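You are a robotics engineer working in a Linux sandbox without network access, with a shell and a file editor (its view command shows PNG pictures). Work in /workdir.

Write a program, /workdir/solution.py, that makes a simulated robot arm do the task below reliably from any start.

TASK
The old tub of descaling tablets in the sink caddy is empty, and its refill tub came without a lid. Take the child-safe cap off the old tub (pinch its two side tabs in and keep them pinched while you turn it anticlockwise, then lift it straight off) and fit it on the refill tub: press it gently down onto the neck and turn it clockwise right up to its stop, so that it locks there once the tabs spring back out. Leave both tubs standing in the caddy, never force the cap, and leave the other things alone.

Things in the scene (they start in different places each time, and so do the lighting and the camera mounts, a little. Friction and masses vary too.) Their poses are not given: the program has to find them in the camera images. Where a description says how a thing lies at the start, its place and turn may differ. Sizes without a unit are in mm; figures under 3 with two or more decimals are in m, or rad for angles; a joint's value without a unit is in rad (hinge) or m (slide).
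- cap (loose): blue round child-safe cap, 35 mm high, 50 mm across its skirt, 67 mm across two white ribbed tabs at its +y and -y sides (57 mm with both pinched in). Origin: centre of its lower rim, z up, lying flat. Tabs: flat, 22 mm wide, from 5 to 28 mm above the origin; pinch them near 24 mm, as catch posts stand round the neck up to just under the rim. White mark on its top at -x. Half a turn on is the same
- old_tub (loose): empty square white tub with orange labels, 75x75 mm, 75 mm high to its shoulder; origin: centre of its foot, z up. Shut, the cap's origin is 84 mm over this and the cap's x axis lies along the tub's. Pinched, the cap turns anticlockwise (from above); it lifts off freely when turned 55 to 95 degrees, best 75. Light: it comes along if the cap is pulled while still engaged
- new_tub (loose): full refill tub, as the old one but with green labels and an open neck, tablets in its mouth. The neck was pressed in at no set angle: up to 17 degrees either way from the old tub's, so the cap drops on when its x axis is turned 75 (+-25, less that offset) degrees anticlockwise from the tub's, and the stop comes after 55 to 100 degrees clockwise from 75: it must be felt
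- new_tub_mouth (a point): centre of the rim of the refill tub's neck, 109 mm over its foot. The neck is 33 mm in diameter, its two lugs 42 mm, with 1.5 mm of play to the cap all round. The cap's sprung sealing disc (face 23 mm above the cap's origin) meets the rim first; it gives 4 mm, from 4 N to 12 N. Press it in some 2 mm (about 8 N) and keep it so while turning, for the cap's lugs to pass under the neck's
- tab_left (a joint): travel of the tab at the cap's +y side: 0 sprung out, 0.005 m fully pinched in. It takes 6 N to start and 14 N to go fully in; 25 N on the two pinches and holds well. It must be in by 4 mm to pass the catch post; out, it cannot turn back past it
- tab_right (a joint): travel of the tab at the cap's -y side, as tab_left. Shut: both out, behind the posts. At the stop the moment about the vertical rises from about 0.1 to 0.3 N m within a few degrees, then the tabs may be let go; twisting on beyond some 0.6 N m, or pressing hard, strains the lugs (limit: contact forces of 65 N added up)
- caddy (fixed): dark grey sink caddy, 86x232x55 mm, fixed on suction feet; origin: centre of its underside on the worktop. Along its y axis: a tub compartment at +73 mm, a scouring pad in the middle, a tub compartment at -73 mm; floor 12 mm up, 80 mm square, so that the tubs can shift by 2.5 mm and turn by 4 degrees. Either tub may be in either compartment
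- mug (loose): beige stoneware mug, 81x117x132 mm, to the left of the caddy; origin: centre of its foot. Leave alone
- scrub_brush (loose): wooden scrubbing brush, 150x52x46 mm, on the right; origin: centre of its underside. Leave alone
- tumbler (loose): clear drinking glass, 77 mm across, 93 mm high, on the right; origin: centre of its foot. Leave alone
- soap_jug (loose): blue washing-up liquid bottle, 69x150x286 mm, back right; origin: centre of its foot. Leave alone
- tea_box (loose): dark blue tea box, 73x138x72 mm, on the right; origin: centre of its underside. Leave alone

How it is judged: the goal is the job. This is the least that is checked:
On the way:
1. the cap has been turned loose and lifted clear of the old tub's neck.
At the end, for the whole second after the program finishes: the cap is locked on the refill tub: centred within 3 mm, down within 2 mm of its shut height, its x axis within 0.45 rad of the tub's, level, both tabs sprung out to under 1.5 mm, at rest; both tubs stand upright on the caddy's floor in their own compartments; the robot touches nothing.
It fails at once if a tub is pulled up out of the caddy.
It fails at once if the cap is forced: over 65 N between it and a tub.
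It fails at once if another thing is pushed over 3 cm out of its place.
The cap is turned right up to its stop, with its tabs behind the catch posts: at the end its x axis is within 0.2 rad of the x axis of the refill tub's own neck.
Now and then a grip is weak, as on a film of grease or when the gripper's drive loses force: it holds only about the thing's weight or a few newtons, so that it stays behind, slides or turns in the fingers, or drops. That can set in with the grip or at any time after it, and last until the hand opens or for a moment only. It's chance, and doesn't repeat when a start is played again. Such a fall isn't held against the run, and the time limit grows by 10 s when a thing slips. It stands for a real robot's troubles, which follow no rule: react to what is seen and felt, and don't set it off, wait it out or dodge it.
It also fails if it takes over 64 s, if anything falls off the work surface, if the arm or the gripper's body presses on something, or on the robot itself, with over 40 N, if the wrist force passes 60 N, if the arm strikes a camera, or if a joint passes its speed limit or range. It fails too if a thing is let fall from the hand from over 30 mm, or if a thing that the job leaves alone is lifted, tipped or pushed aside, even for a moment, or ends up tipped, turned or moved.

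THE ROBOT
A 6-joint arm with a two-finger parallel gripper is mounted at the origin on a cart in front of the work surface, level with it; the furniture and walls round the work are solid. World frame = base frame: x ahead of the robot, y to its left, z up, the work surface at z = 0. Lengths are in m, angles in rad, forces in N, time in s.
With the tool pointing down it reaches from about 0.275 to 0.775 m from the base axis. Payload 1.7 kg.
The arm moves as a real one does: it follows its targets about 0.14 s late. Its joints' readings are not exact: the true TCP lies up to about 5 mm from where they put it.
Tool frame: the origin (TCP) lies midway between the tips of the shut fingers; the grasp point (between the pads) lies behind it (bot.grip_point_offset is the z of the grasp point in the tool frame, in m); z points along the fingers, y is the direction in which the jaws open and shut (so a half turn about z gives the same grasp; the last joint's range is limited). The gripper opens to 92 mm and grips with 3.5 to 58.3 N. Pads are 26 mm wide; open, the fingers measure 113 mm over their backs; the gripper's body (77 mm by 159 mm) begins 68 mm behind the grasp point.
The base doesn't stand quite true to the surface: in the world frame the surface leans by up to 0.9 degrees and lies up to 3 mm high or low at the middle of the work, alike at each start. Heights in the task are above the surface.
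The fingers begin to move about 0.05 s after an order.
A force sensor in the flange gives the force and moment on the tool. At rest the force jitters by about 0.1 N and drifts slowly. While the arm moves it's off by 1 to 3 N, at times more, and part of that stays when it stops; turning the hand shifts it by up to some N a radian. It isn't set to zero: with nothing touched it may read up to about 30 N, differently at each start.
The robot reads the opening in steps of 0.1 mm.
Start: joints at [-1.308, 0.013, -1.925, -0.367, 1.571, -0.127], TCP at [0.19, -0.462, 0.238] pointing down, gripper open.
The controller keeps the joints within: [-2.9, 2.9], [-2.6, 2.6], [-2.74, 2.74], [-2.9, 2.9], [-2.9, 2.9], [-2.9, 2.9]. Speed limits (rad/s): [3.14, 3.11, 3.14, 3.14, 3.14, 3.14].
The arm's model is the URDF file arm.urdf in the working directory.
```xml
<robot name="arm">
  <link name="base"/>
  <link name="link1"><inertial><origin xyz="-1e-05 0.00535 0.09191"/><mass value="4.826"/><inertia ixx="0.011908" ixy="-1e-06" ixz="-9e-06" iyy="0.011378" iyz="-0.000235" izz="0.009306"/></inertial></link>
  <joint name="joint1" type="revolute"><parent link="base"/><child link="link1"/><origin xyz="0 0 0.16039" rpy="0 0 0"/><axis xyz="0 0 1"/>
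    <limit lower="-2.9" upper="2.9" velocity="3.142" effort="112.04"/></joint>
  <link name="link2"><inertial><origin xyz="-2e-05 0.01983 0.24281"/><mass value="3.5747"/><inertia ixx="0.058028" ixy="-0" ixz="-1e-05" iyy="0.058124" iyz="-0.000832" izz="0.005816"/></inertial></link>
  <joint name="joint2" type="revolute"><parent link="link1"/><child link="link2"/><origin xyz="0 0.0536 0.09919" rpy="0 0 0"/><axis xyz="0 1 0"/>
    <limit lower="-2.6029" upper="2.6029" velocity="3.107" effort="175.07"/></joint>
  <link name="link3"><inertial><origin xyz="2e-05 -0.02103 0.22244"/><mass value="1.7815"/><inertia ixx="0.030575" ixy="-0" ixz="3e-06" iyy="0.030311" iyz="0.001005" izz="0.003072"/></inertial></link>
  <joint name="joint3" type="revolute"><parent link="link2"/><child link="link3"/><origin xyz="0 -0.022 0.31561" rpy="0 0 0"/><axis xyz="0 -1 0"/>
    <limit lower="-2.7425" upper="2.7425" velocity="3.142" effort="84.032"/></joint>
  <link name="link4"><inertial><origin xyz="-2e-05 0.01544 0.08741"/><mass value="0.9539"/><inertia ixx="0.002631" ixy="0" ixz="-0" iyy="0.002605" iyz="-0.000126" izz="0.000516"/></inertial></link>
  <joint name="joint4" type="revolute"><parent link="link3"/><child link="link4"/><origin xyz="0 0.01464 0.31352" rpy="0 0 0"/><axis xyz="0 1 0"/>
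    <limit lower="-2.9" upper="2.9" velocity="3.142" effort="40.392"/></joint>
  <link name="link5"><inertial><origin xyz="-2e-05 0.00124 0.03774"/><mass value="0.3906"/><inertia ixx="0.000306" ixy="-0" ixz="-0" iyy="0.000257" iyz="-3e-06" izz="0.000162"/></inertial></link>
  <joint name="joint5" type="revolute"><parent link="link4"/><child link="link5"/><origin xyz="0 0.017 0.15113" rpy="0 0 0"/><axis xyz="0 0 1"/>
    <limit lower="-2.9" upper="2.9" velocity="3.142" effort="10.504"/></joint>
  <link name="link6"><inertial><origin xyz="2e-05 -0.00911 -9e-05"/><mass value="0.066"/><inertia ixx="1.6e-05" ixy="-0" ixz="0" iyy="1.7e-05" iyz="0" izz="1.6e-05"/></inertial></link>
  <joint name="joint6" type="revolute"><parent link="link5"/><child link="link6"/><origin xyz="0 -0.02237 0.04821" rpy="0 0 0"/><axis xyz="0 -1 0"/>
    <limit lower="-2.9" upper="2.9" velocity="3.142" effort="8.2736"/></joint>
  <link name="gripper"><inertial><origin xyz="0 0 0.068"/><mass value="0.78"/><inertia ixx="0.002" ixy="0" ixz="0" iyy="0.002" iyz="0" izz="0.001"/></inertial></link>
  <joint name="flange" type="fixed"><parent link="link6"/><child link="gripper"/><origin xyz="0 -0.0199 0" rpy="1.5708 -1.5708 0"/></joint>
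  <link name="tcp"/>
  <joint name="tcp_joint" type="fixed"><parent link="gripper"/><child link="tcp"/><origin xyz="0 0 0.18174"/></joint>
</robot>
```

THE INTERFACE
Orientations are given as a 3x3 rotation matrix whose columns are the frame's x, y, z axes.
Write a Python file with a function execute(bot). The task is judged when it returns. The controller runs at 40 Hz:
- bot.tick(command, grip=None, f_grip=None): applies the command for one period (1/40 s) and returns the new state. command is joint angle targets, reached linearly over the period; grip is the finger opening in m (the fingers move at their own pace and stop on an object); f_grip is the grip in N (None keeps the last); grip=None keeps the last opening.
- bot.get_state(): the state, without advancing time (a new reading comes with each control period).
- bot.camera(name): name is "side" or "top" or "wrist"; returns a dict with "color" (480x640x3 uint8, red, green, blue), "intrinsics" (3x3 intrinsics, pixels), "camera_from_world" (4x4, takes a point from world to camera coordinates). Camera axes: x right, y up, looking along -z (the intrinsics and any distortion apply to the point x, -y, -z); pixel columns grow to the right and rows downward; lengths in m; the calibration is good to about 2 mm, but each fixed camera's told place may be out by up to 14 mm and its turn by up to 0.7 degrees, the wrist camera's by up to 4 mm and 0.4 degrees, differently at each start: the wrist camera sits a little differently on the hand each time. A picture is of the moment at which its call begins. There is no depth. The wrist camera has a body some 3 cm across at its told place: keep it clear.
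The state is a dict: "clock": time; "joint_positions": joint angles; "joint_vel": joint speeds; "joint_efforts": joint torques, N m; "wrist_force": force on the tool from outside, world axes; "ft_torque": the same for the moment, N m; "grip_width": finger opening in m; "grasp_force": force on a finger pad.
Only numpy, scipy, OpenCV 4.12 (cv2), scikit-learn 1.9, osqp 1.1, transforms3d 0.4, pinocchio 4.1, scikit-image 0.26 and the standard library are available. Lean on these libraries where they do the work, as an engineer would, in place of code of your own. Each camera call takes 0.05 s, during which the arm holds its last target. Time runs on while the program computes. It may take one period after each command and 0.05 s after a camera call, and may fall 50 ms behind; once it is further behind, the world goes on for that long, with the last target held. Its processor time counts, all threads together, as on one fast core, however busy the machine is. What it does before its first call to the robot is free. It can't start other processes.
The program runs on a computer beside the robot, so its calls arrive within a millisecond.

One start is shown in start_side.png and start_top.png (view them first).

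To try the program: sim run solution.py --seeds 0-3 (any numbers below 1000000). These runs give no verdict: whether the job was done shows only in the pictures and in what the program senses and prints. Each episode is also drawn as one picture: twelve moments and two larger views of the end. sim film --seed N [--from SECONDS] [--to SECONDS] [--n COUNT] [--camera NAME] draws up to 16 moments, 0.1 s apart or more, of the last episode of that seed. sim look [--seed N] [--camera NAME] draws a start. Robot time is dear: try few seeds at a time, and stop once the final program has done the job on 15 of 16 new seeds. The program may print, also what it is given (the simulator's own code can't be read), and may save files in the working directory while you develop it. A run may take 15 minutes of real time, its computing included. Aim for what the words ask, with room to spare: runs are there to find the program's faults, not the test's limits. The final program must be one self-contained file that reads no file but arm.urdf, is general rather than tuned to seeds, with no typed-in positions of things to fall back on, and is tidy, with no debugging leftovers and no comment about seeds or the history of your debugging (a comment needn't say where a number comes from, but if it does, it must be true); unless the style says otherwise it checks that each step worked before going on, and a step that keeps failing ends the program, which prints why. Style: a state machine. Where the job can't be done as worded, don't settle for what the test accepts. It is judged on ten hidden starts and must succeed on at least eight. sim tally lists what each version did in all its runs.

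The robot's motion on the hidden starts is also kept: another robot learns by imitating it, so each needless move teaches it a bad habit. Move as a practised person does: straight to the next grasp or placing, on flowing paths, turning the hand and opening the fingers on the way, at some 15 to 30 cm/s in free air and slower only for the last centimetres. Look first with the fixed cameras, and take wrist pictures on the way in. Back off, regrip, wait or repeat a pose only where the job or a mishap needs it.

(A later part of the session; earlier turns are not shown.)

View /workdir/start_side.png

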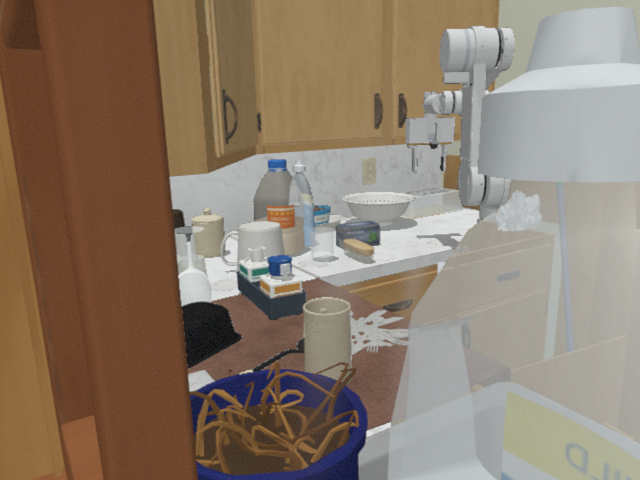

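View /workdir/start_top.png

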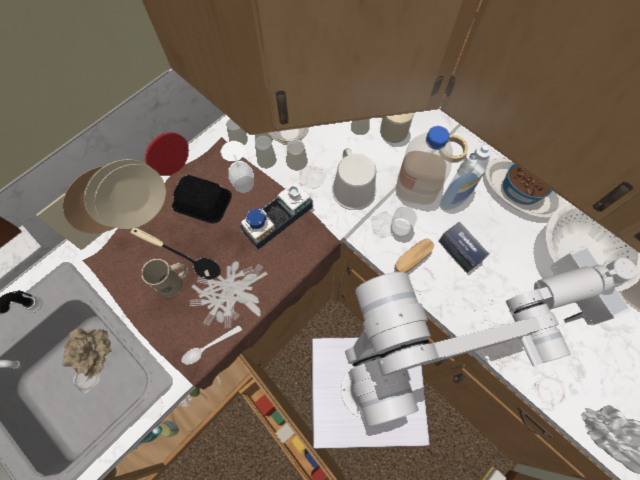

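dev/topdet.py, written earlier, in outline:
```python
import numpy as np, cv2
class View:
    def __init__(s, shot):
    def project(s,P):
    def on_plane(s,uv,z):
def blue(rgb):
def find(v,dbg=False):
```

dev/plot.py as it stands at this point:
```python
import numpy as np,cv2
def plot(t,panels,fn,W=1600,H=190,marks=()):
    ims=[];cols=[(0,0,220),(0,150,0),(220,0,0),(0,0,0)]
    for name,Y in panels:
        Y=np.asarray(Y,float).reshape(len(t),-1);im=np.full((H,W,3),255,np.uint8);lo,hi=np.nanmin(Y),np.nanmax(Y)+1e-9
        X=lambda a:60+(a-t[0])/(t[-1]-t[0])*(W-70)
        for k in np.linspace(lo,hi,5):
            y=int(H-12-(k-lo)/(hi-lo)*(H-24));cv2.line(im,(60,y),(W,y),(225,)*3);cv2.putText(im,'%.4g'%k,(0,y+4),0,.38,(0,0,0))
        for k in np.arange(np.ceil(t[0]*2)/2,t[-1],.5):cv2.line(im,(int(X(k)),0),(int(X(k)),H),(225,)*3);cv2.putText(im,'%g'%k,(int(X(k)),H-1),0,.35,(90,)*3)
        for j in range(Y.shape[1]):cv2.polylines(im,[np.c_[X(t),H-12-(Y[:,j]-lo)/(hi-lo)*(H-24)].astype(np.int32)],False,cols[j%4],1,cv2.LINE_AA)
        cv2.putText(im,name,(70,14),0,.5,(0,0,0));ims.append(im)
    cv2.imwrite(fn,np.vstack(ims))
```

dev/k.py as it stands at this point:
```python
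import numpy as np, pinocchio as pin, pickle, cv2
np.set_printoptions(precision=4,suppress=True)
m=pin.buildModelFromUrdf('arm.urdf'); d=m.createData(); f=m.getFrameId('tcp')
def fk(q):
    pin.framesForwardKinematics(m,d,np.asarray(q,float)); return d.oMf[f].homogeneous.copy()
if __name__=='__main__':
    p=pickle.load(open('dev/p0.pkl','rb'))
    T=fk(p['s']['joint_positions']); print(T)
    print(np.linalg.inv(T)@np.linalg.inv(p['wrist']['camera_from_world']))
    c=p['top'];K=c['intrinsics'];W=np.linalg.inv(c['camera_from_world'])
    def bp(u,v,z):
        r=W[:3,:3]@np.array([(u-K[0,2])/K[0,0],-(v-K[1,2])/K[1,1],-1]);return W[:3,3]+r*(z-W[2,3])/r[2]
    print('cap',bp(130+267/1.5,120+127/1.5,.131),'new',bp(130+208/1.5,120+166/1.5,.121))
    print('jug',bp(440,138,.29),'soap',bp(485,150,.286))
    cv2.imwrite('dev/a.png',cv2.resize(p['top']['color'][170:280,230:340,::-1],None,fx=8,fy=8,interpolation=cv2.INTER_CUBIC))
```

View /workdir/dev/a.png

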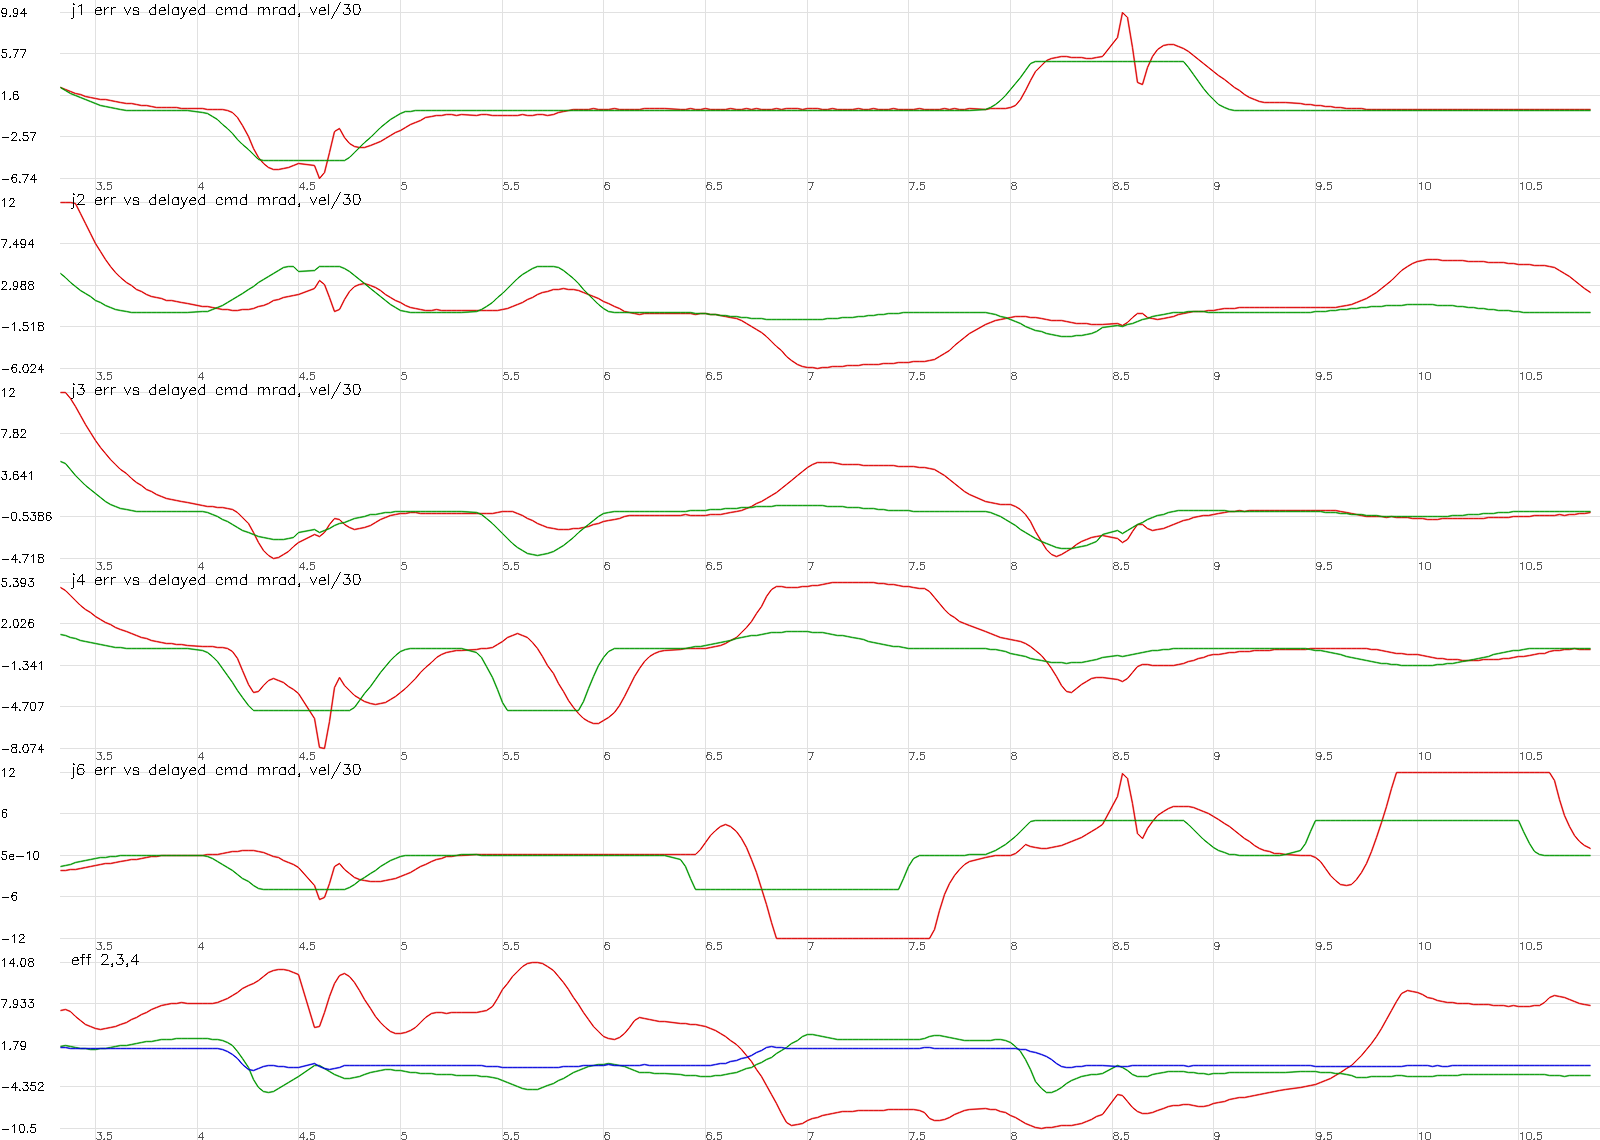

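```bash
cd /workdir; cat > dev/t5.py <<'E'
import sys,pickle;sys.path.insert(0,'dev')
from topdet import *
D=pickle.load(open('dev/p0.pkl','rb'))
def tri(obs):
    A=0;b=0
    for v,uv in obs:
        o=v.wc[:3,3];d=v.on_plane(uv,0)-o;d/=np.linalg.norm(d);P=np.eye(3)-np.outer(d,d);A=A+P;b=b+P@o
    return np.linalg.solve(A,b).round(3)
S=pickle.load(open('dev/p1_120.pkl','rb'))['shots']
print('pitcher top',tri([(View(S[2]),(1878-1280,148)),(View(D['top']),(130+345/1.5,120+87/1.5))]))
cv2.imwrite('dev/a.png',np.hstack([cv2.resize(D[n]['color'][y:y+200,x:x+200,::-1],None,fx=4,fy=4,interpolation=cv2.INTER_CUBIC) for n,x,y in(('side',140,150),('top',190,90))]))
E
python dev/t5.py
```

View /workdir/dev/a.png

```text
pitcher top [0.646 0.012 0.142]
```

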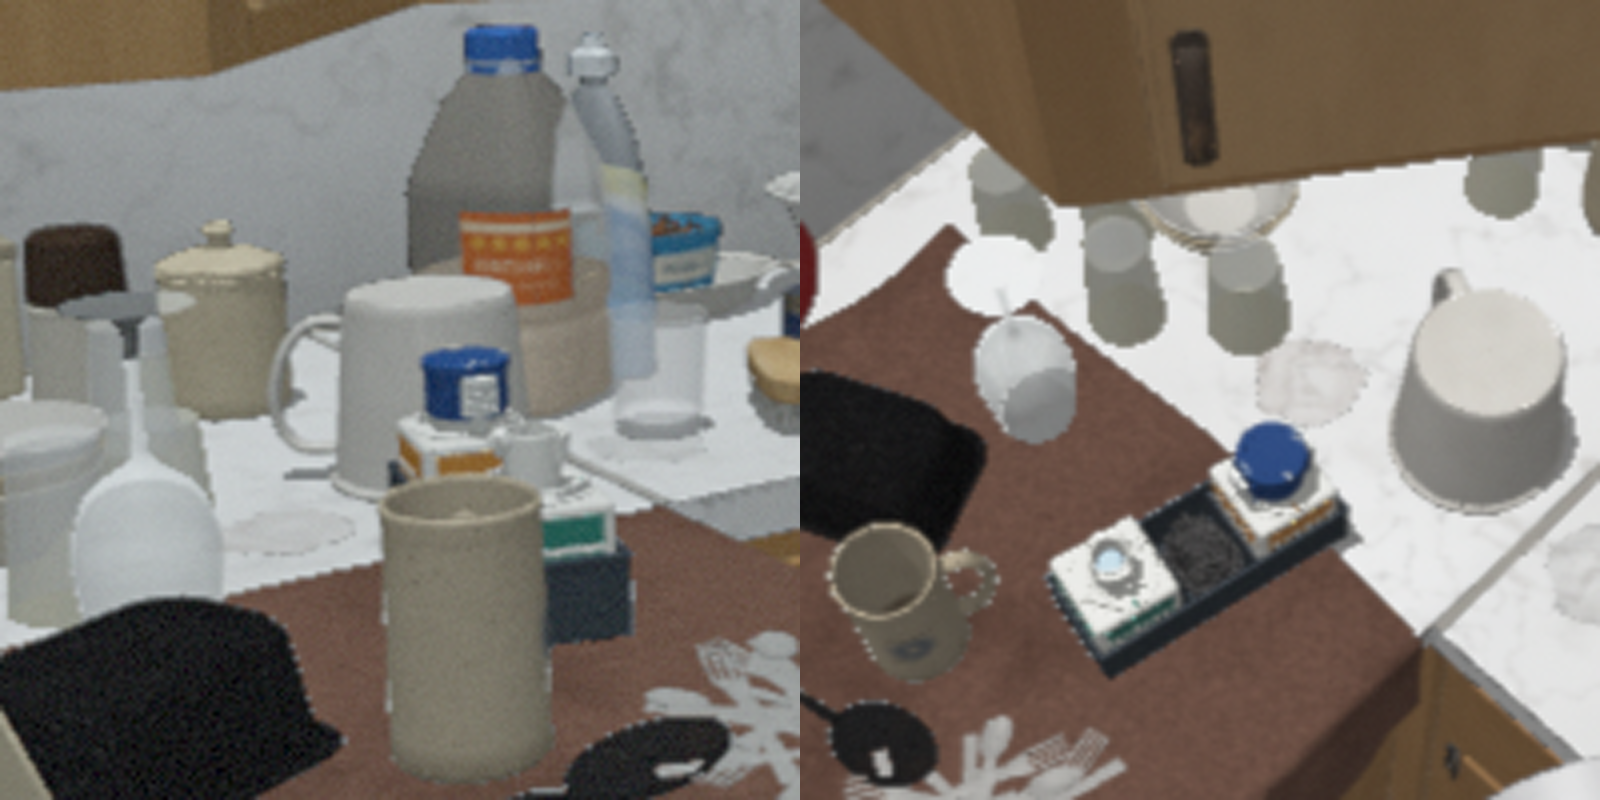

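```bash
cd /workdir; cat >> dev/t5.py <<'E'
print('glass foot',tri([(View(D['side']),(171.5,225.5)),(View(D['top']),(241,158.7))]))
E
python dev/t5.py
```

```text
pitcher top [0.646 0.012 0.142]
glass foot [0.688 0.373 0.19 ]
```

```bash
cd /workdir; cat > solution.py <<'E'
"""Move the child-safe cap from the old tub to the refill tub.

The top camera finds the caddy. Wrist pictures taken on the way in are fitted
together for the cap, the refill's neck and the wrist camera's own mounting.
The sealing disc and the stop are then felt with the force sensor.

    SURVEY > APPROACH > PINCH > UNSCREW > LIFT > CARRY > SEAT > SCREW > RELEASE

A slip leads back to PINCH by way of REGRIP, a lost cap by way of RECOVER, and a
cap that lands beside the neck back to SEAT by way of REALIGN.

A pose is (x, y, z, yaw), with the tool pointing straight down.
"""
from collections import Counter, deque
from dataclasses import dataclass

import cv2
import numpy as np
import pinocchio as pin
from scipy.optimize import least_squares

cv2.setNumThreads(1)

DT = 0.025
LAG = 0.14
deg = np.radians

# Heights above the work surface, and distances within the caddy.
SHOULDER_Z = 0.087
MOUTH_Z = 0.121
SHUT_TOP_Z = 0.131
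TUB_SPACING = 0.146
BORE = 0.0135               # inner radius of the neck
NECK_MARK = 0.030           # radius at which the green mark shows the neck's -x

# The cap is located by its top face.
CAP_HEIGHT = 0.035
SHUT_RISE = SHUT_TOP_Z - MOUTH_Z
PINCH_DEPTH = 0.011         # from the top face down to where the tabs are pinched
CHEVRON = 0.0241            # from the centre to each white chevron
FREE_TURN = deg(75)

# The hand.
PAD_CORNER = (0.013, 0.0018, -0.0515)   # upper corner: tool x, depth behind the face, tool z
OPEN = 0.080
PINCHED = (0.054, 0.059)    # openings at which both tabs are held in
GRIP_FORCE = 25.0
PRESS_FORCE = 9.0
STOP_MOMENT = 0.27


class Failure(Exception):
    """The job cannot go on."""


def turn2(angle):
    c, s = np.cos(angle), np.sin(angle)
    return np.array([[c, -s], [s, c]])


def nearest_half_turn(angle, to):
    return to + (angle - to + np.pi / 2) % np.pi - np.pi / 2


def up(height):
    return np.array([0.0, 0.0, height, 0.0])


# ------------------------------------------------------------------ pictures

FINE, COARSE = 0.0005, 0.001    # metres per pixel of rectified patches


def project(intrinsics, camera, points):
    """Pixels of points seen by one camera pose, or by one pose per point."""
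    c = np.einsum("...i,...ij->...j", points - camera[..., :3, 3], camera[..., :3, :3])
    return intrinsics[:2, 2] + c[..., :2] / c[..., 2:] * (-intrinsics[0, 0], intrinsics[1, 1])


@dataclass
class View:
    rgb: np.ndarray
    intrinsics: np.ndarray
    camera: np.ndarray
    hand: np.ndarray = None

    def project(self, points):
        return project(self.intrinsics, self.camera, np.asarray(points))

    def on_level(self, pixel, z):
        x, y, _ = np.linalg.solve(self.intrinsics, [*pixel, 1.0])
        ray = self.camera[:3, :3] @ [x, -y, -1.0]
        return self.camera[:3, 3] + ray * (z - self.camera[2, 3]) / ray[2]

    def patch(self, centre, yaw, half, scale=FINE):
        """The level square round `centre` as if seen from straight above."""
        n = round(half / scale)
        square = np.array([[-1, -1], [1, -1], [1, 1], [-1, 1]])
        corners = np.c_[centre[:2] + n * scale * square @ turn2(yaw).T, np.full(4, centre[2])]
        warp = cv2.getPerspectiveTransform(np.float32(n * (square + 1)),
                                           np.float32(self.project(corners)))
        return np.float32(cv2.warpPerspective(self.rgb, warp, (2 * n + 1, 2 * n + 1),
                                              flags=cv2.INTER_LINEAR | cv2.WARP_INVERSE_MAP))


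def grid(half, scale=FINE):
    n = round(half / scale)
    return np.meshgrid(*[np.arange(-n, n + 1) * scale] * 2)


def contrast_kernel(bright, dark, dark_weight=1.0):
    return np.float32(bright / bright.sum() - dark_weight * dark / dark.sum())


def best_match(image, kernel, scale=FINE):
    """Score and sub-pixel offset from the image's centre of the kernel's best fit."""
    score = cv2.matchTemplate(image, kernel, cv2.TM_CCORR)
    _, best, _, (i, j) = cv2.minMaxLoc(score)
    at = np.array([i, j], float)
    if 0 < i < score.shape[1] - 1 and 0 < j < score.shape[0] - 1:
        before, after = score[[j, j - 1], [i - 1, i]], score[[j, j + 1], [i + 1, i]]
        at += 0.5 * (after - before) / (2 * best - before - after + 1e-9)
    return best, (at - (np.array(score.shape[::-1]) - 1) / 2) * scale


def chevron_kernel(x, y, surround, blue_weight):
    """White chevrons against the blue of the cap's top; x, y are in the cap's frame."""
    stroke = np.array([0.006, 0.005])
    p = np.dstack([np.abs(x), np.abs(y) - (CHEVRON - stroke[1] / 2)])
    along = np.clip(p @ stroke / (stroke @ stroke), 0, 1)
    distance = np.linalg.norm(p - along[..., None] * stroke, axis=2)
    top = np.hypot(x, y) < 0.0265
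    bar = (np.abs(y) < 0.003) & (np.abs(x) > 0.018)
    white = np.exp(-0.5 * (distance / 0.0008) ** 2) * top
    blue = np.clip((distance - 0.0013) / 0.001, 0, 1) * (distance < surround) * top * ~bar
    return contrast_kernel(white, blue, blue_weight)


CAP_KERNEL = chevron_kernel(*grid(0.027, COARSE), surround=1.0, blue_weight=3.0)
CHEVRON_KERNELS = {side: chevron_kernel(grid(0.009)[0], grid(0.009)[1] + side * CHEVRON,
                                        surround=0.005, blue_weight=1.0) for side in (1, -1)}


def whiteness(patch):
    """Near 0.2 on the cap's blue and 1 on its marks, in light and in shadow."""
    red, blue = patch[..., 0], patch[..., 2]
    return np.minimum((red + 1) / (blue + 1), 1) + np.float32(0.5) * (blue < 12)


def blue_blobs(view):
    """Centre and area in pixels of each patch of the cap's colour."""
    mask = cv2.inRange(cv2.cvtColor(view.rgb, cv2.COLOR_RGB2HSV), (100, 110, 35), (122, 255, 255))
    _, _, stats, centres = cv2.connectedComponentsWithStats(mask)
    return zip(centres[1:], stats[1:, cv2.CC_STAT_AREA])


def find_caddy(view):
    """Rough cap and mouth: the blue blob that has a dark pad and a white tub beside it."""
    new_tub = [(TUB_SPACING + a, b, SHOULDER_Z)
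               for a in (-0.03, 0, 0.03) for b in (-0.03, 0, 0.03) if a or b]
    old_tub = [(a, b, SHOULDER_Z) for a in (-0.031, 0.031) for b in (-0.031, 0.031)]
    pad = [(TUB_SPACING / 2 + a, b, 0.055) for a in (-0.018, 0, 0.018) for b in (-0.025, 0, 0.025)]
    model = np.array(new_tub + old_tub + pad)
    angles = deg(np.arange(0, 360, 2))
    turned = np.tile(model, (len(angles), 1, 1))
    turned[..., :2] = np.einsum("ijk,mj->kmi", turn2(angles), model[:, :2])
    grey = np.float32(cv2.cvtColor(view.rgb, cv2.COLOR_RGB2GRAY)) / 255
    best, found = 0.15, None
    for pixel, area in blue_blobs(view):
        if not 100 < area < 700:
            continue
        xy = view.on_level(pixel, SHUT_TOP_Z - 0.008)[:2]
        samples = cv2.remap(grey, np.float32(view.project(turned + [*xy, 0])), None, cv2.INTER_LINEAR)
        new, old, dark = (part.mean(1) for part in
                          np.split(samples, np.cumsum([len(new_tub), len(old_tub)]), axis=1))
        score = np.minimum(new, old + 0.1) - 2 * dark
        if score.max() > best:
            best, found = score.max(), (xy, angles[score.argmax()])
    return found


def match_cap(view, guess, reach, yaws):
    """Score and pose of the best fit of the cap's top at the guess's height."""
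    fits = []
    for yaw in yaws:
        patch = view.patch(guess, yaw, 0.027 + reach, COARSE)
        score, offset = best_match(whiteness(patch), CAP_KERNEL, COARSE)
        fits.append((score, np.r_[guess[:2] + turn2(yaw) @ offset, guess[2], yaw]))
    return max(fits, key=lambda fit: fit[0])


def find_chevrons(view, guess, reach, turn):
    """The two chevrons, cast on the level of the guessed cap pose, or None."""
    score, cap = match_cap(view, guess, reach, guess[3] + np.arange(-turn, turn + 0.01, 0.08))
    if score < -0.6:
        return None
    points = []
    for side, kernel in CHEVRON_KERNELS.items():
        point = np.r_[cap[:2] + turn2(cap[3]) @ [0, side * CHEVRON], cap[2]]
        score, offset = best_match(whiteness(view.patch(point, cap[3], 0.0125)), kernel)
        if score < 0.38:
            return None
        points.append(point + [*turn2(cap[3]) @ offset, 0])
    return np.array(points)


def find_cap(view, guess, reach=0.008, turn=0.08):
    """Pose of the level cap from one picture, or None; its apparent size gives the depth."""
    points = find_chevrons(view, guess, reach, turn)
    if points is None:
        return None
    across = points[0] - points[1]
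    eye = view.camera[:3, 3]
    centre = eye + (points.mean(0) - eye) * 2 * CHEVRON / np.linalg.norm(across)
    return np.r_[centre, nearest_half_turn(np.arctan2(-across[0], across[1]), guess[3])]


def find_mouth(view, guess, reach):
    """Centre of the bore's edge, cast on the level of the guess, or None."""
    x, y = grid(0.017)
    radius = np.hypot(x, y)
    tablets = 0.011 * (view.camera[:2, 3] - guess[:2]) / (view.camera[2, 3] - guess[2])
    inner_wall = (radius < BORE - 0.0005) & (np.hypot(x - tablets[0], y - tablets[1]) > 0.012)
    rim = (radius > BORE + 0.0004) & (radius < 0.0162)
    red = np.ascontiguousarray(view.patch(guess, 0.0, 0.019 + reach)[..., 0])
    score, centre = best_match(np.log(np.maximum(red, 50)), contrast_kernel(rim, inner_wall))
    if score < 0.3:
        return None

    angles = np.linspace(0, 2 * np.pi, 60, endpoint=False)
    spokes = np.c_[np.cos(angles), np.sin(angles)]
    radii = BORE + np.arange(-10, 11) * 0.00025
    where = (centre + spokes[:, None] * radii[:, None]) / FINE + (len(red) - 1) / 2
    profile = cv2.remap(red, np.float32(where), None, cv2.INTER_LINEAR)
    rise = profile[:, 4:] - profile[:, :-4]
    at, steepest = rise.argmax(1), rise.max(1)
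    clear = (steepest > 0.15 * profile.max(1)) & (at > 2) & (at < 14)
    if clear.sum() < 28:
        return None
    weight = np.maximum(rise - 0.6 * steepest[:, None], 0) * (np.abs(np.arange(17) - at[:, None]) <= 3)
    edge = spokes[clear] * (weight[clear] @ radii[2:-2] / weight[clear].sum(1))[:, None]
    fit = least_squares(lambda c: 1e3 * np.r_[np.linalg.norm(edge - c[:2], axis=1) - c[2], c[2] - BORE],
                        [0, 0, BORE], loss="cauchy", f_scale=0.25, x_scale=1e-3, max_nfev=6)
    if (np.abs(fit.fun) < 0.4).sum() < 28:
        return None
    return guess + [*centre + fit.x[:2], 0]


def find_neck_yaw(view, mouth, tub_yaw):
    """The neck's yaw from the green mark on the shoulder, or None."""
    patch = view.patch([*mouth[:2], mouth[2] - MOUTH_Z + SHOULDER_Z], tub_yaw, 0.034)
    x, y = grid(0.034)
    angle = np.arctan2(-y, -x)
    green = (patch[..., 1] - patch[..., 0]) / (patch[..., 1] + 20) > 0.25
    green &= (np.abs(np.hypot(x, y) - NECK_MARK) < 0.003) & (np.abs(angle) < deg(32))
    if green.sum() < 25 or angle[green].std() > deg(3):
        return None
    return tub_yaw + angle[green].mean()


def pad_corners(width):
    x, depth, z = PAD_CORNER
    return np.array([[x, side * (width / 2 + depth), z] for side in (1, -1)])


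def find_pads(view, width):
    """Pixels of the corner of each black pad against its grey finger, or None."""
    mount = np.linalg.inv(view.hand) @ view.camera
    offsets = np.dstack(grid(20, 1))
    pixels = []
    for corner in pad_corners(width):
        pixel, *ends = project(view.intrinsics, mount, corner + [[0, 0, 0], [0, 0, 0.02], [-0.02, 0, 0]])
        normals = np.linalg.inv((ends - pixel).T)
        inside = (offsets @ (normals.T / np.linalg.norm(normals, axis=1))).min(2)
        band = (np.abs(inside) < 4) & (np.linalg.norm(offsets, axis=2) < 20)
        kernel = contrast_kernel(band * np.clip(-inside, 0, 1), band * np.clip(inside, 0, 1))
        window = np.float32(cv2.getRectSubPix(view.rgb, (81, 81), tuple(pixel))[..., 1])
        finger = np.median(window[40:, 60:] if corner[1] > 0 else window[40:, :20])
        score, offset = best_match(np.minimum(window, finger) / finger, kernel, 1)
        if score < 0.4:
            return None
        pixels.append(pixel + offset)
    return np.array(pixels)


class Scene:
    """Least-squares fit of the cap, the mouth and the wrist camera's mount to all sightings."""

    # Spread of: mount shift, mount turn, last joint's zero, cap pose, mouth.
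    SPREAD = np.array([0.003] * 3 + [0.005] * 3 + [0.005]
                      + [0.03, 0.03, 0.01, 0.3] + [0.03, 0.03, 0.01])
    PIXEL_NOISE = 0.3

    def __init__(self, cap, mouth):
        self.prior = np.r_[np.zeros(7), cap, mouth]
        self.values = self.prior.copy()
        self.intrinsics = self.told_mount = None
        self.pads, self.cap_sightings, self.mouth_sightings, self.neck_yaws = [], [], [], []

    @property
    def cap(self):
        return self.values[7:11].copy()

    @property
    def mouth(self):
        return self.values[11:].copy()

    @property
    def tub_yaw(self):
        along = self.mouth[:2] - self.cap[:2]
        return nearest_half_turn(np.arctan2(-along[0], along[1]), self.cap[3])

    @property
    def neck_yaw(self):
        return np.median(self.neck_yaws) if self.neck_yaws else self.tub_yaw

    def mounts(self, values):
        """The camera relative to the fingers, and to the hand as the joints report it."""
        on_fingers = self.told_mount.copy()
        on_fingers[:3, 3] += values[:3]
        on_fingers[:3, :3] = on_fingers[:3, :3] @ pin.exp3(values[3:6])
        zero = np.eye(4)
        zero[:2, :2] = turn2(values[6])
        return on_fingers, zero @ on_fingers

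    def calibrated(self, view):
        if self.told_mount is None:
            self.intrinsics = view.intrinsics
            self.told_mount = np.linalg.inv(view.hand) @ view.camera
        return View(view.rgb, view.intrinsics, view.hand @ self.mounts(self.values)[1], view.hand)

    def solve(self):
        sightings = self.cap_sightings + self.mouth_sightings
        hands = np.reshape([s[0] for s in sightings], (-1, 4, 4))
        pixels = np.reshape([s[1] for s in sightings], (-1, 2))
        sides = np.tile([1.0, -1.0], len(self.cap_sightings) // 2)
        pad_points, pad_pixels = (np.concatenate(part) for part in zip(*self.pads))

        def misfit(scaled):
            values = self.prior + scaled * self.SPREAD
            on_fingers, on_hand = self.mounts(values)
            cap, mouth = values[7:11], values[11:]
            chevrons = cap[:3] + np.outer(sides * CHEVRON, [-np.sin(cap[3]), np.cos(cap[3]), 0])
            points = np.vstack([chevrons, np.tile(mouth, (len(self.mouth_sightings), 1))])
            errors = np.vstack([project(self.intrinsics, hands @ on_hand, points) - pixels,
                                project(self.intrinsics, on_fingers, pad_points) - pad_pixels])
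            level = (cap[2] - mouth[2] - SHUT_RISE) / 0.0015
            return np.concatenate([errors.ravel() / self.PIXEL_NOISE, scaled, [level]])

        fit = least_squares(misfit, (self.values - self.prior) / self.SPREAD, method="lm", max_nfev=3)
        self.values = self.prior + fit.x * self.SPREAD


# -------------------------------------------------------------------- motion

@dataclass
class Stroke:
    """A displacement with a smooth start and end. Strokes that overlap in time add up."""
    change: np.ndarray
    start: float
    duration: float
    ramp: float

    @property
    def end(self):
        return self.start + self.duration

    def at(self, time):
        def eased(t):
            u = np.clip(t, 0, self.ramp)
            return u / 2 - self.ramp / (2 * np.pi) * np.sin(np.pi * u / self.ramp) + max(t - self.ramp, 0)
        t, cruise = time - self.start, self.duration - self.ramp
        return self.change * (eased(t) - eased(t - cruise)) / cruise


class Arm:
    """Plays strokes on the robot and keeps its readings."""

    def __init__(self, bot, model):
        self.bot = bot
        self.model, self.data = model, model.createData()
        self.tcp = model.getFrameId("tcp")
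        self.state = bot.get_state()
        self.joints = np.array(self.state["joint_positions"])
        self.wrenches = deque(maxlen=8)
        self.zero = np.zeros(6)
        self.pose = np.zeros(4)
        self.read()
        self.origin = self.pose.copy()
        self.strokes = []
        self.time = 0.0
        self.opening = None

    def forward(self, joints):
        pin.framesForwardKinematics(self.model, self.data, joints)
        return self.data.oMf[self.tcp].homogeneous

    def inverse(self, pose):
        c, s = np.cos(pose[3]), np.sin(pose[3])
        rotation = np.array([[c, s, 0], [s, -c, 0], [0, 0, -1]])
        joints = self.joints.copy()
        for _ in range(10):
            hand = self.forward(joints)
            error = np.r_[pose[:3] - hand[:3, 3], pin.log3(rotation @ hand[:3, :3].T)]
            if np.abs(error).max() < 1e-5:
                if (np.abs(joints) < self.model.upperPositionLimit - 0.02).all():
                    return joints
                break
            joints += np.linalg.solve(pin.computeFrameJacobian(
                self.model, self.data, joints, self.tcp, pin.LOCAL_WORLD_ALIGNED), error)
        raise Failure(f"the pose {pose.round(3)} is out of reach")

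    def read(self):
        self.hand = self.forward(np.asarray(self.state["joint_positions"]))
        yaw = np.arctan2(self.hand[1, 0], self.hand[0, 0])
        yaw = self.pose[3] + (yaw - self.pose[3] + np.pi) % (2 * np.pi) - np.pi
        self.pose = np.r_[self.hand[:3, 3], yaw]
        self.width = self.state["grip_width"]
        # The sensor's offset turns with the hand, so readings are kept in the tool frame.
        wrench = np.array([self.state["wrist_force"], self.state["ft_torque"]]) @ self.hand[:3, :3]
        self.wrenches.append(wrench.ravel())

    def tare(self):
        self.zero = np.mean(self.wrenches, axis=0)

    @property
    def wrench(self):
        return np.mean(list(self.wrenches)[-2:], axis=0) - self.zero

    @property
    def push(self):
        """Force with which the hand presses down."""
        return -self.wrench[2]

    @property
    def twist(self):
        """Moment with which the hand turns clockwise."""
        return -self.wrench[5]

    @property
    def target(self):
        return self.origin + sum(stroke.at(self.time) for stroke in self.strokes)

    @property
    def goal(self):
        return self.origin + sum(stroke.change for stroke in self.strokes)

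    @property
    def remaining(self):
        return max((stroke.end - self.time for stroke in self.strokes), default=0.0)

    def shift(self, change, duration, ramp=None, delay=0.0):
        ramp = min(ramp or duration, duration / 2)
        self.strokes.append(Stroke(np.array(change, float), self.time + delay, duration, ramp))

    def move(self, goal, speed, ramp=0.3, delay=0.0, turn_speed=1.5):
        change = goal - self.goal
        cruise = max(np.linalg.norm(change[:3]) / speed, abs(change[3]) / turn_speed, ramp)
        self.shift(change, cruise + ramp, ramp, delay)

    def halt(self):
        """Drop all strokes and stay where the hand is."""
        self.strokes = []
        self.origin = self.pose.copy()

    def step(self, periods=1):
        self.time += periods * DT
        self.origin = self.origin + sum(s.change for s in self.strokes if s.end <= self.time)
        self.strokes = [s for s in self.strokes if s.end > self.time]
        self.joints = self.inverse(self.target)
        self.state = self.bot.tick(self.joints, self.opening, GRIP_FORCE)
        self.read()

    def ticks(self, duration):
        for _ in range(round(duration / DT)):
            self.step()
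            yield

    def run(self, duration):
        for _ in self.ticks(duration):
            pass

    def picture(self, name="wrist"):
        shot = self.bot.camera(name)
        return View(shot["color"], np.asarray(shot["intrinsics"]),
                    np.linalg.inv(shot["camera_from_world"]), self.hand)


# ----------------------------------------------------------------------- job

class Job:
    """Each state is a method that does one step, checks it and returns the next state."""

    MAX_VISITS = 5

    def __init__(self, bot):
        self.arm = Arm(bot, pin.buildModelFromUrdf("arm.urdf"))
        self.reach_down = PINCH_DEPTH - bot.grip_point_offset     # from the cap's top to the TCP
        self.scene = None
        self.cap = None             # where the cap was last seen at rest
        self.held = None            # the cap relative to the hand
        self.trouble = None

    def run(self):
        state, visits = self.survey, Counter()
        while state:
            visits[state] += 1
            if visits[state] > self.MAX_VISITS:
                raise Failure(f"{state.__name__} keeps failing: {self.trouble}")
            print(f"{self.arm.state['clock']:5.2f} s  {state.__name__}")
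            state = state()

    def mishap(self, what, state):
        print(f"         {what}")
        self.trouble = what
        self.arm.halt()
        return state

    # Helpers

    def look(self):
        """A wrist picture. The target leads before it and catches up after, to keep the flow."""
        self.arm.step(2)
        view = self.scene.calibrated(self.arm.picture())
        self.arm.time += DT
        return view

    def grasp_pose(self, cap):
        return cap - up(self.reach_down)

    def carried(self, pose):
        """Where the cap is with the hand at `pose`."""
        return pose + [*turn2(pose[3]) @ self.held[:2], *self.held[2:]]

    def hand_for(self, cap):
        yaw = cap[3] - self.held[3]
        return cap - [*turn2(yaw) @ self.held[:2], *self.held[2:]]

    def pinched(self):
        return PINCHED[0] < self.arm.width < PINCHED[1]

    def sight_pads(self, view):
        pixels = find_pads(view, self.arm.width)
        if pixels is not None:
            self.scene.pads.append((pad_corners(self.arm.width), pixels))

    def sight_cap(self, view):
        scene = self.scene
        reach, turn = (0.008, 0.0) if scene.cap_sightings else (0.028, 0.16)
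        points = find_chevrons(view, scene.cap, reach, turn)
        if points is not None:
            scene.cap_sightings += [(view.hand, pixel) for pixel in view.project(points)]

    def sight_mouth(self, view):
        scene = self.scene
        point = find_mouth(view, scene.mouth, 0.006 if scene.mouth_sightings else 0.03)
        if point is not None:
            scene.mouth_sightings.append((view.hand, view.project(point)))
            yaw = find_neck_yaw(view, point, scene.tub_yaw)
            if yaw is not None:
                scene.neck_yaws.append(yaw)

    def sight_held(self, view, pose):
        """Measure the cap in the fingers; returns how far it has slipped, or None if unseen."""
        expected = self.carried(pose)
        cap = find_cap(view, expected)
        if cap is None:
            return None
        self.held = np.r_[turn2(-pose[3]) @ (cap - pose)[:2], (cap - pose)[2:]]
        print("DBG held", (self.held * 1e3).round(2))
        return np.linalg.norm((cap - expected)[:3])

    def check_held(self):
        view = self.look()
        return self.sight_held(view, self.arm.pose)

    # States

    def survey(self):
        found = find_caddy(self.arm.picture("top"))
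        if found is None:
            return self.mishap("the top camera does not show the caddy", self.survey)
        xy, towards_refill = found
        yaw = nearest_half_turn(towards_refill - np.pi / 2, np.arctan2(xy[1], xy[0]))
        self.scene = Scene([*xy, SHUT_TOP_Z, yaw],
                           [*xy + turn2(towards_refill) @ [TUB_SPACING, 0], MOUTH_Z])
        return self.approach

    def approach(self):
        arm, scene = self.arm, self.scene
        arm.move(np.r_[scene.cap[:2], arm.goal[2], scene.cap[3]], 0.30, ramp=0.6)
        arrival = arm.time + arm.remaining
        arm.shift(up(scene.cap[2] + 0.02 - arm.goal[2]), 1.0, delay=arm.remaining - 0.9)
        arm.run(0.1)
        self.sight_pads(self.look())
        if not scene.pads:
            return self.mishap("the wrist camera does not show the finger pads", self.approach)
        scene.solve()
        arm.opening = OPEN
        for early in (1.15, 0.85, 0.55, 0.25):
            arm.run(arrival - early - arm.time)
            view = self.look()
            self.sight_cap(view)
            arm.step()
            self.sight_mouth(view)
            arm.step()
            scene.solve()
            print("DBG", (scene.values * 1e3).round(1), len(scene.cap_sightings) // 2, len(scene.mouth_sightings), np.degrees(scene.neck_yaws).round(1), np.degrees(scene.tub_yaw).round(1))
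            arm.shift(scene.cap + up(0.02) - arm.goal, max(early - 0.2, 0.3))
        self.cap = scene.cap
        arm.move(self.grasp_pose(self.cap), 0.12, ramp=0.35, delay=max(arm.remaining - 0.35, 0))
        arm.run(arm.remaining)
        return self.pinch

    def pinch(self):
        arm = self.arm
        arm.run(0.1)
        arm.tare()
        arm.opening = 0.045
        for _ in arm.ticks(1.5):
            if self.pinched() and arm.state["grasp_force"] > 0.8 * GRIP_FORCE:
                break
        else:
            raise Failure("pinch")
        self.held = up(self.reach_down)
        self.check_held()
        return self.unscrew

    def unscrew(self):
        arm, scene = self.arm, self.scene
        goal = arm.goal
        goal[3] = scene.tub_yaw + FREE_TURN + deg(3)
        arm.move(goal, 0.05, ramp=0.35, turn_speed=1.3)
        for _ in arm.ticks(arm.remaining + 0.05):
            if not self.pinched() or abs(arm.twist) > 0.45:
                raise Failure("unscrew")
        return self.lift

    def lift(self):
        arm = self.arm
        arm.shift(up(0.042), 0.7)
        arm.run(0.4)
        self.check_held()
        return self.carry

    def carry(self):
        arm, scene = self.arm, self.scene
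        over = lambda: self.hand_for(np.r_[scene.mouth[:2], scene.mouth[2] + CAP_HEIGHT + 0.017, scene.neck_yaw + FREE_TURN])
        arm.move(over(), 0.25, ramp=0.45, delay=0.05)
        arm.run(0.5)
        view = self.look()
        self.sight_held(view, arm.pose)
        arm.step()
        self.sight_mouth(view)
        arm.step()
        scene.solve()
        print("DBG", (scene.values * 1e3).round(1), len(scene.mouth_sightings), np.degrees(scene.neck_yaws).round(1))
        arm.shift(over() - arm.goal, 0.35)
        arm.run(arm.remaining - 0.1)
        return self.seat

    def seat(self):
        arm, scene = self.arm, self.scene
        shut = self.hand_for(np.r_[scene.mouth[:2], scene.mouth[2] + SHUT_RISE, scene.neck_yaw + FREE_TURN])
        print("DBG shut", (shut * 1e3).round(2))
        arm.move(shut + up(0.002), 0.05, ramp=0.3)
        arm.run(0.35)
        arm.tare()
        for _ in arm.ticks(arm.remaining):
            if arm.push > 6:
                arm.halt()
                break
        for _ in arm.ticks(2.0):
            arm.origin -= up(0.002 * (PRESS_FORCE - arm.push) * DT)
            if arm.push > PRESS_FORCE - 1:
                break
        print("DBG seat", ((arm.pose - shut) * 1e3).round(2))
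        if abs(arm.pose[2] - shut[2]) > 0.004:
            raise Failure("seat")
        return self.screw

    def screw(self):
        arm, scene = self.arm, self.scene
        arm.shift([0, 0, 0, -deg(50)], 1.1, 0.35)
        arm.shift([0, 0, 0, -deg(55)], 3.0, 0.3)
        for _ in arm.ticks(arm.remaining):
            arm.origin -= up(0.001 * (PRESS_FORCE - arm.push) * DT)
            if arm.twist > STOP_MOMENT:
                break
        print("DBG stop", np.degrees(arm.pose[3] - scene.neck_yaw))
        arm.halt()
        self.check_held()
        return self.release

    def release(self):
        arm = self.arm
        cap = self.carried(arm.pose)
        arm.opening = OPEN
        for _ in arm.ticks(1.0):
            if arm.width > 0.072:
                break
        arm.shift(up(0.06), 0.8)
        arm.run(0.6)
        view = self.look()
        print("DBG end", find_cap(view, cap) - np.r_[self.scene.mouth, self.scene.neck_yaw])
        arm.run(arm.remaining + LAG)


def execute(bot):
    try:
        Job(bot).run()
    except Failure as failure:
        print(f"stopped: {failure}")
E
cat > dev/rec.py <<'E'

import pickle as _pk, os as _os, time as _tm
class _Rec:
    def __init__(s,b): s.b=b;s.log=[];s.shots=[];s.grip_point_offset=b.grip_point_offset
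    def get_state(s): return s.b.get_state()
    def tick(s,q,g=None,f=None):
        if 'FAULT' in globals(): q,g,f=FAULT(s,q,g,f)
        st=s.b.tick(q,g,f);s.log.append((np.array(q),g,st));return st
    def camera(s,n):
        st=s.b.get_state();c=s.b.camera(n);s.shots.append(dict(c,s=st,name=n));return c
_ex=execute
def execute(bot):
    np.set_printoptions(suppress=True,linewidth=200)
    r=_Rec(bot)
    try:_ex(r)
    finally:
        t=np.array([l[2]['clock'] for l in r.log]);d=np.diff(t);print('gaps',[(round(float(a),2),round(float(b),3)) for a,b in zip(t[1:],d) if b>.026 and abs(b-.075)>.001])
        import zlib;n='dev/r_%04x.pkl'%(zlib.crc32(r.shots[0]['camera_from_world'].tobytes())%65536);print(n)
        _pk.dump(dict(log=r.log,shots=r.shots),open(n,'wb'))
E
cat > dev/go.sh <<'E'
cd /workdir; cat solution.py $2 dev/rec.py > dev/recorded.py; sim run dev/recorded.py --seeds $1
E
cat > dev/pl.py <<'E'
import sys,pickle;sys.path.insert(0,'dev')
from plot import *;from k import fk
D=pickle.load(open('dev/r_%s.pkl'%sys.argv[1],'rb'));t0=float(sys.argv[2]);t1=float(sys.argv[3]) if len(sys.argv)>3 else 99
L=[l for l in D['log'] if t0<=l[2]['clock']<=t1];t=np.array([l[2]['clock'] for l in L])
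C=np.array([fk(l[0]) for l in L]);T=np.array([fk(l[2]['joint_positions']) for l in L])
F=np.array([l[2]['wrist_force']@h[:3,:3] for l,h in zip(L,T)]);M=np.array([l[2]['ft_torque']@h[:3,:3] for l,h in zip(L,T)]);F-=F[:6].mean(0);M-=M[:6].mean(0)
yw=lambda A:np.degrees(np.arctan2(A[:,1,0],A[:,0,0]))
plot(t,[('z cmd/act',np.c_[C[:,2,3],T[:,2,3]]*1e3),('err xyz mm',np.clip((T-C)[:,:3,3]*1e3,-3,3)),('yaw',np.c_[yw(C),yw(T)]),('F tool',F),('Mxy',M[:,:2]),('Mz',M[:,2]),('width',[l[2]['grip_width']*1e3 for l in L]),('grasp',[l[2]['grasp_force'] for l in L]),('speed',np.linalg.norm(np.gradient(T[:,:3,3],t,axis=0),axis=1))],'dev/a.png',H=160)
I=[cv2.putText(s['color'][...,::-1].copy(),'%.2f'%s['s']['clock'],(5,25),0,.8,(0,255,255),2) for s in D['shots'] if t0<=s['s']['clock']<=t1][:12];I+=[I[0]*0]*(-len(I)%3)
cv2.imwrite('dev/b.png',np.vstack([np.hstack(I[i:i+3]) for i in range(0,len(I),3)]))
E
sh dev/go.sh 0
```

```text
seed 0: ran (2.23 s)
  peaks (forces smoothed over 0.04 s; joint_speed as a share of its limit): {'wrist_N': 0.19, 'joint_speed': 0.01}
  printed:
     0.00 s  survey
     0.00 s  approach
             the wrist camera does not show the finger pads
     0.17 s  approach
             the wrist camera does not show the finger pads
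     0.35 s  approach
             the wrist camera does not show the finger pads
     0.53 s  approach
             the wrist camera does not show the finger pads
     0.70 s  approach
             the wrist camera does not show the finger pads
    stopped: approach keeps failing: the wrist camera does not show the finger pads
    gaps []
    dev/r_12dc.pkl
seed 0 drawn, picture: /workdir/pics/film_5_0.png
1 run
```

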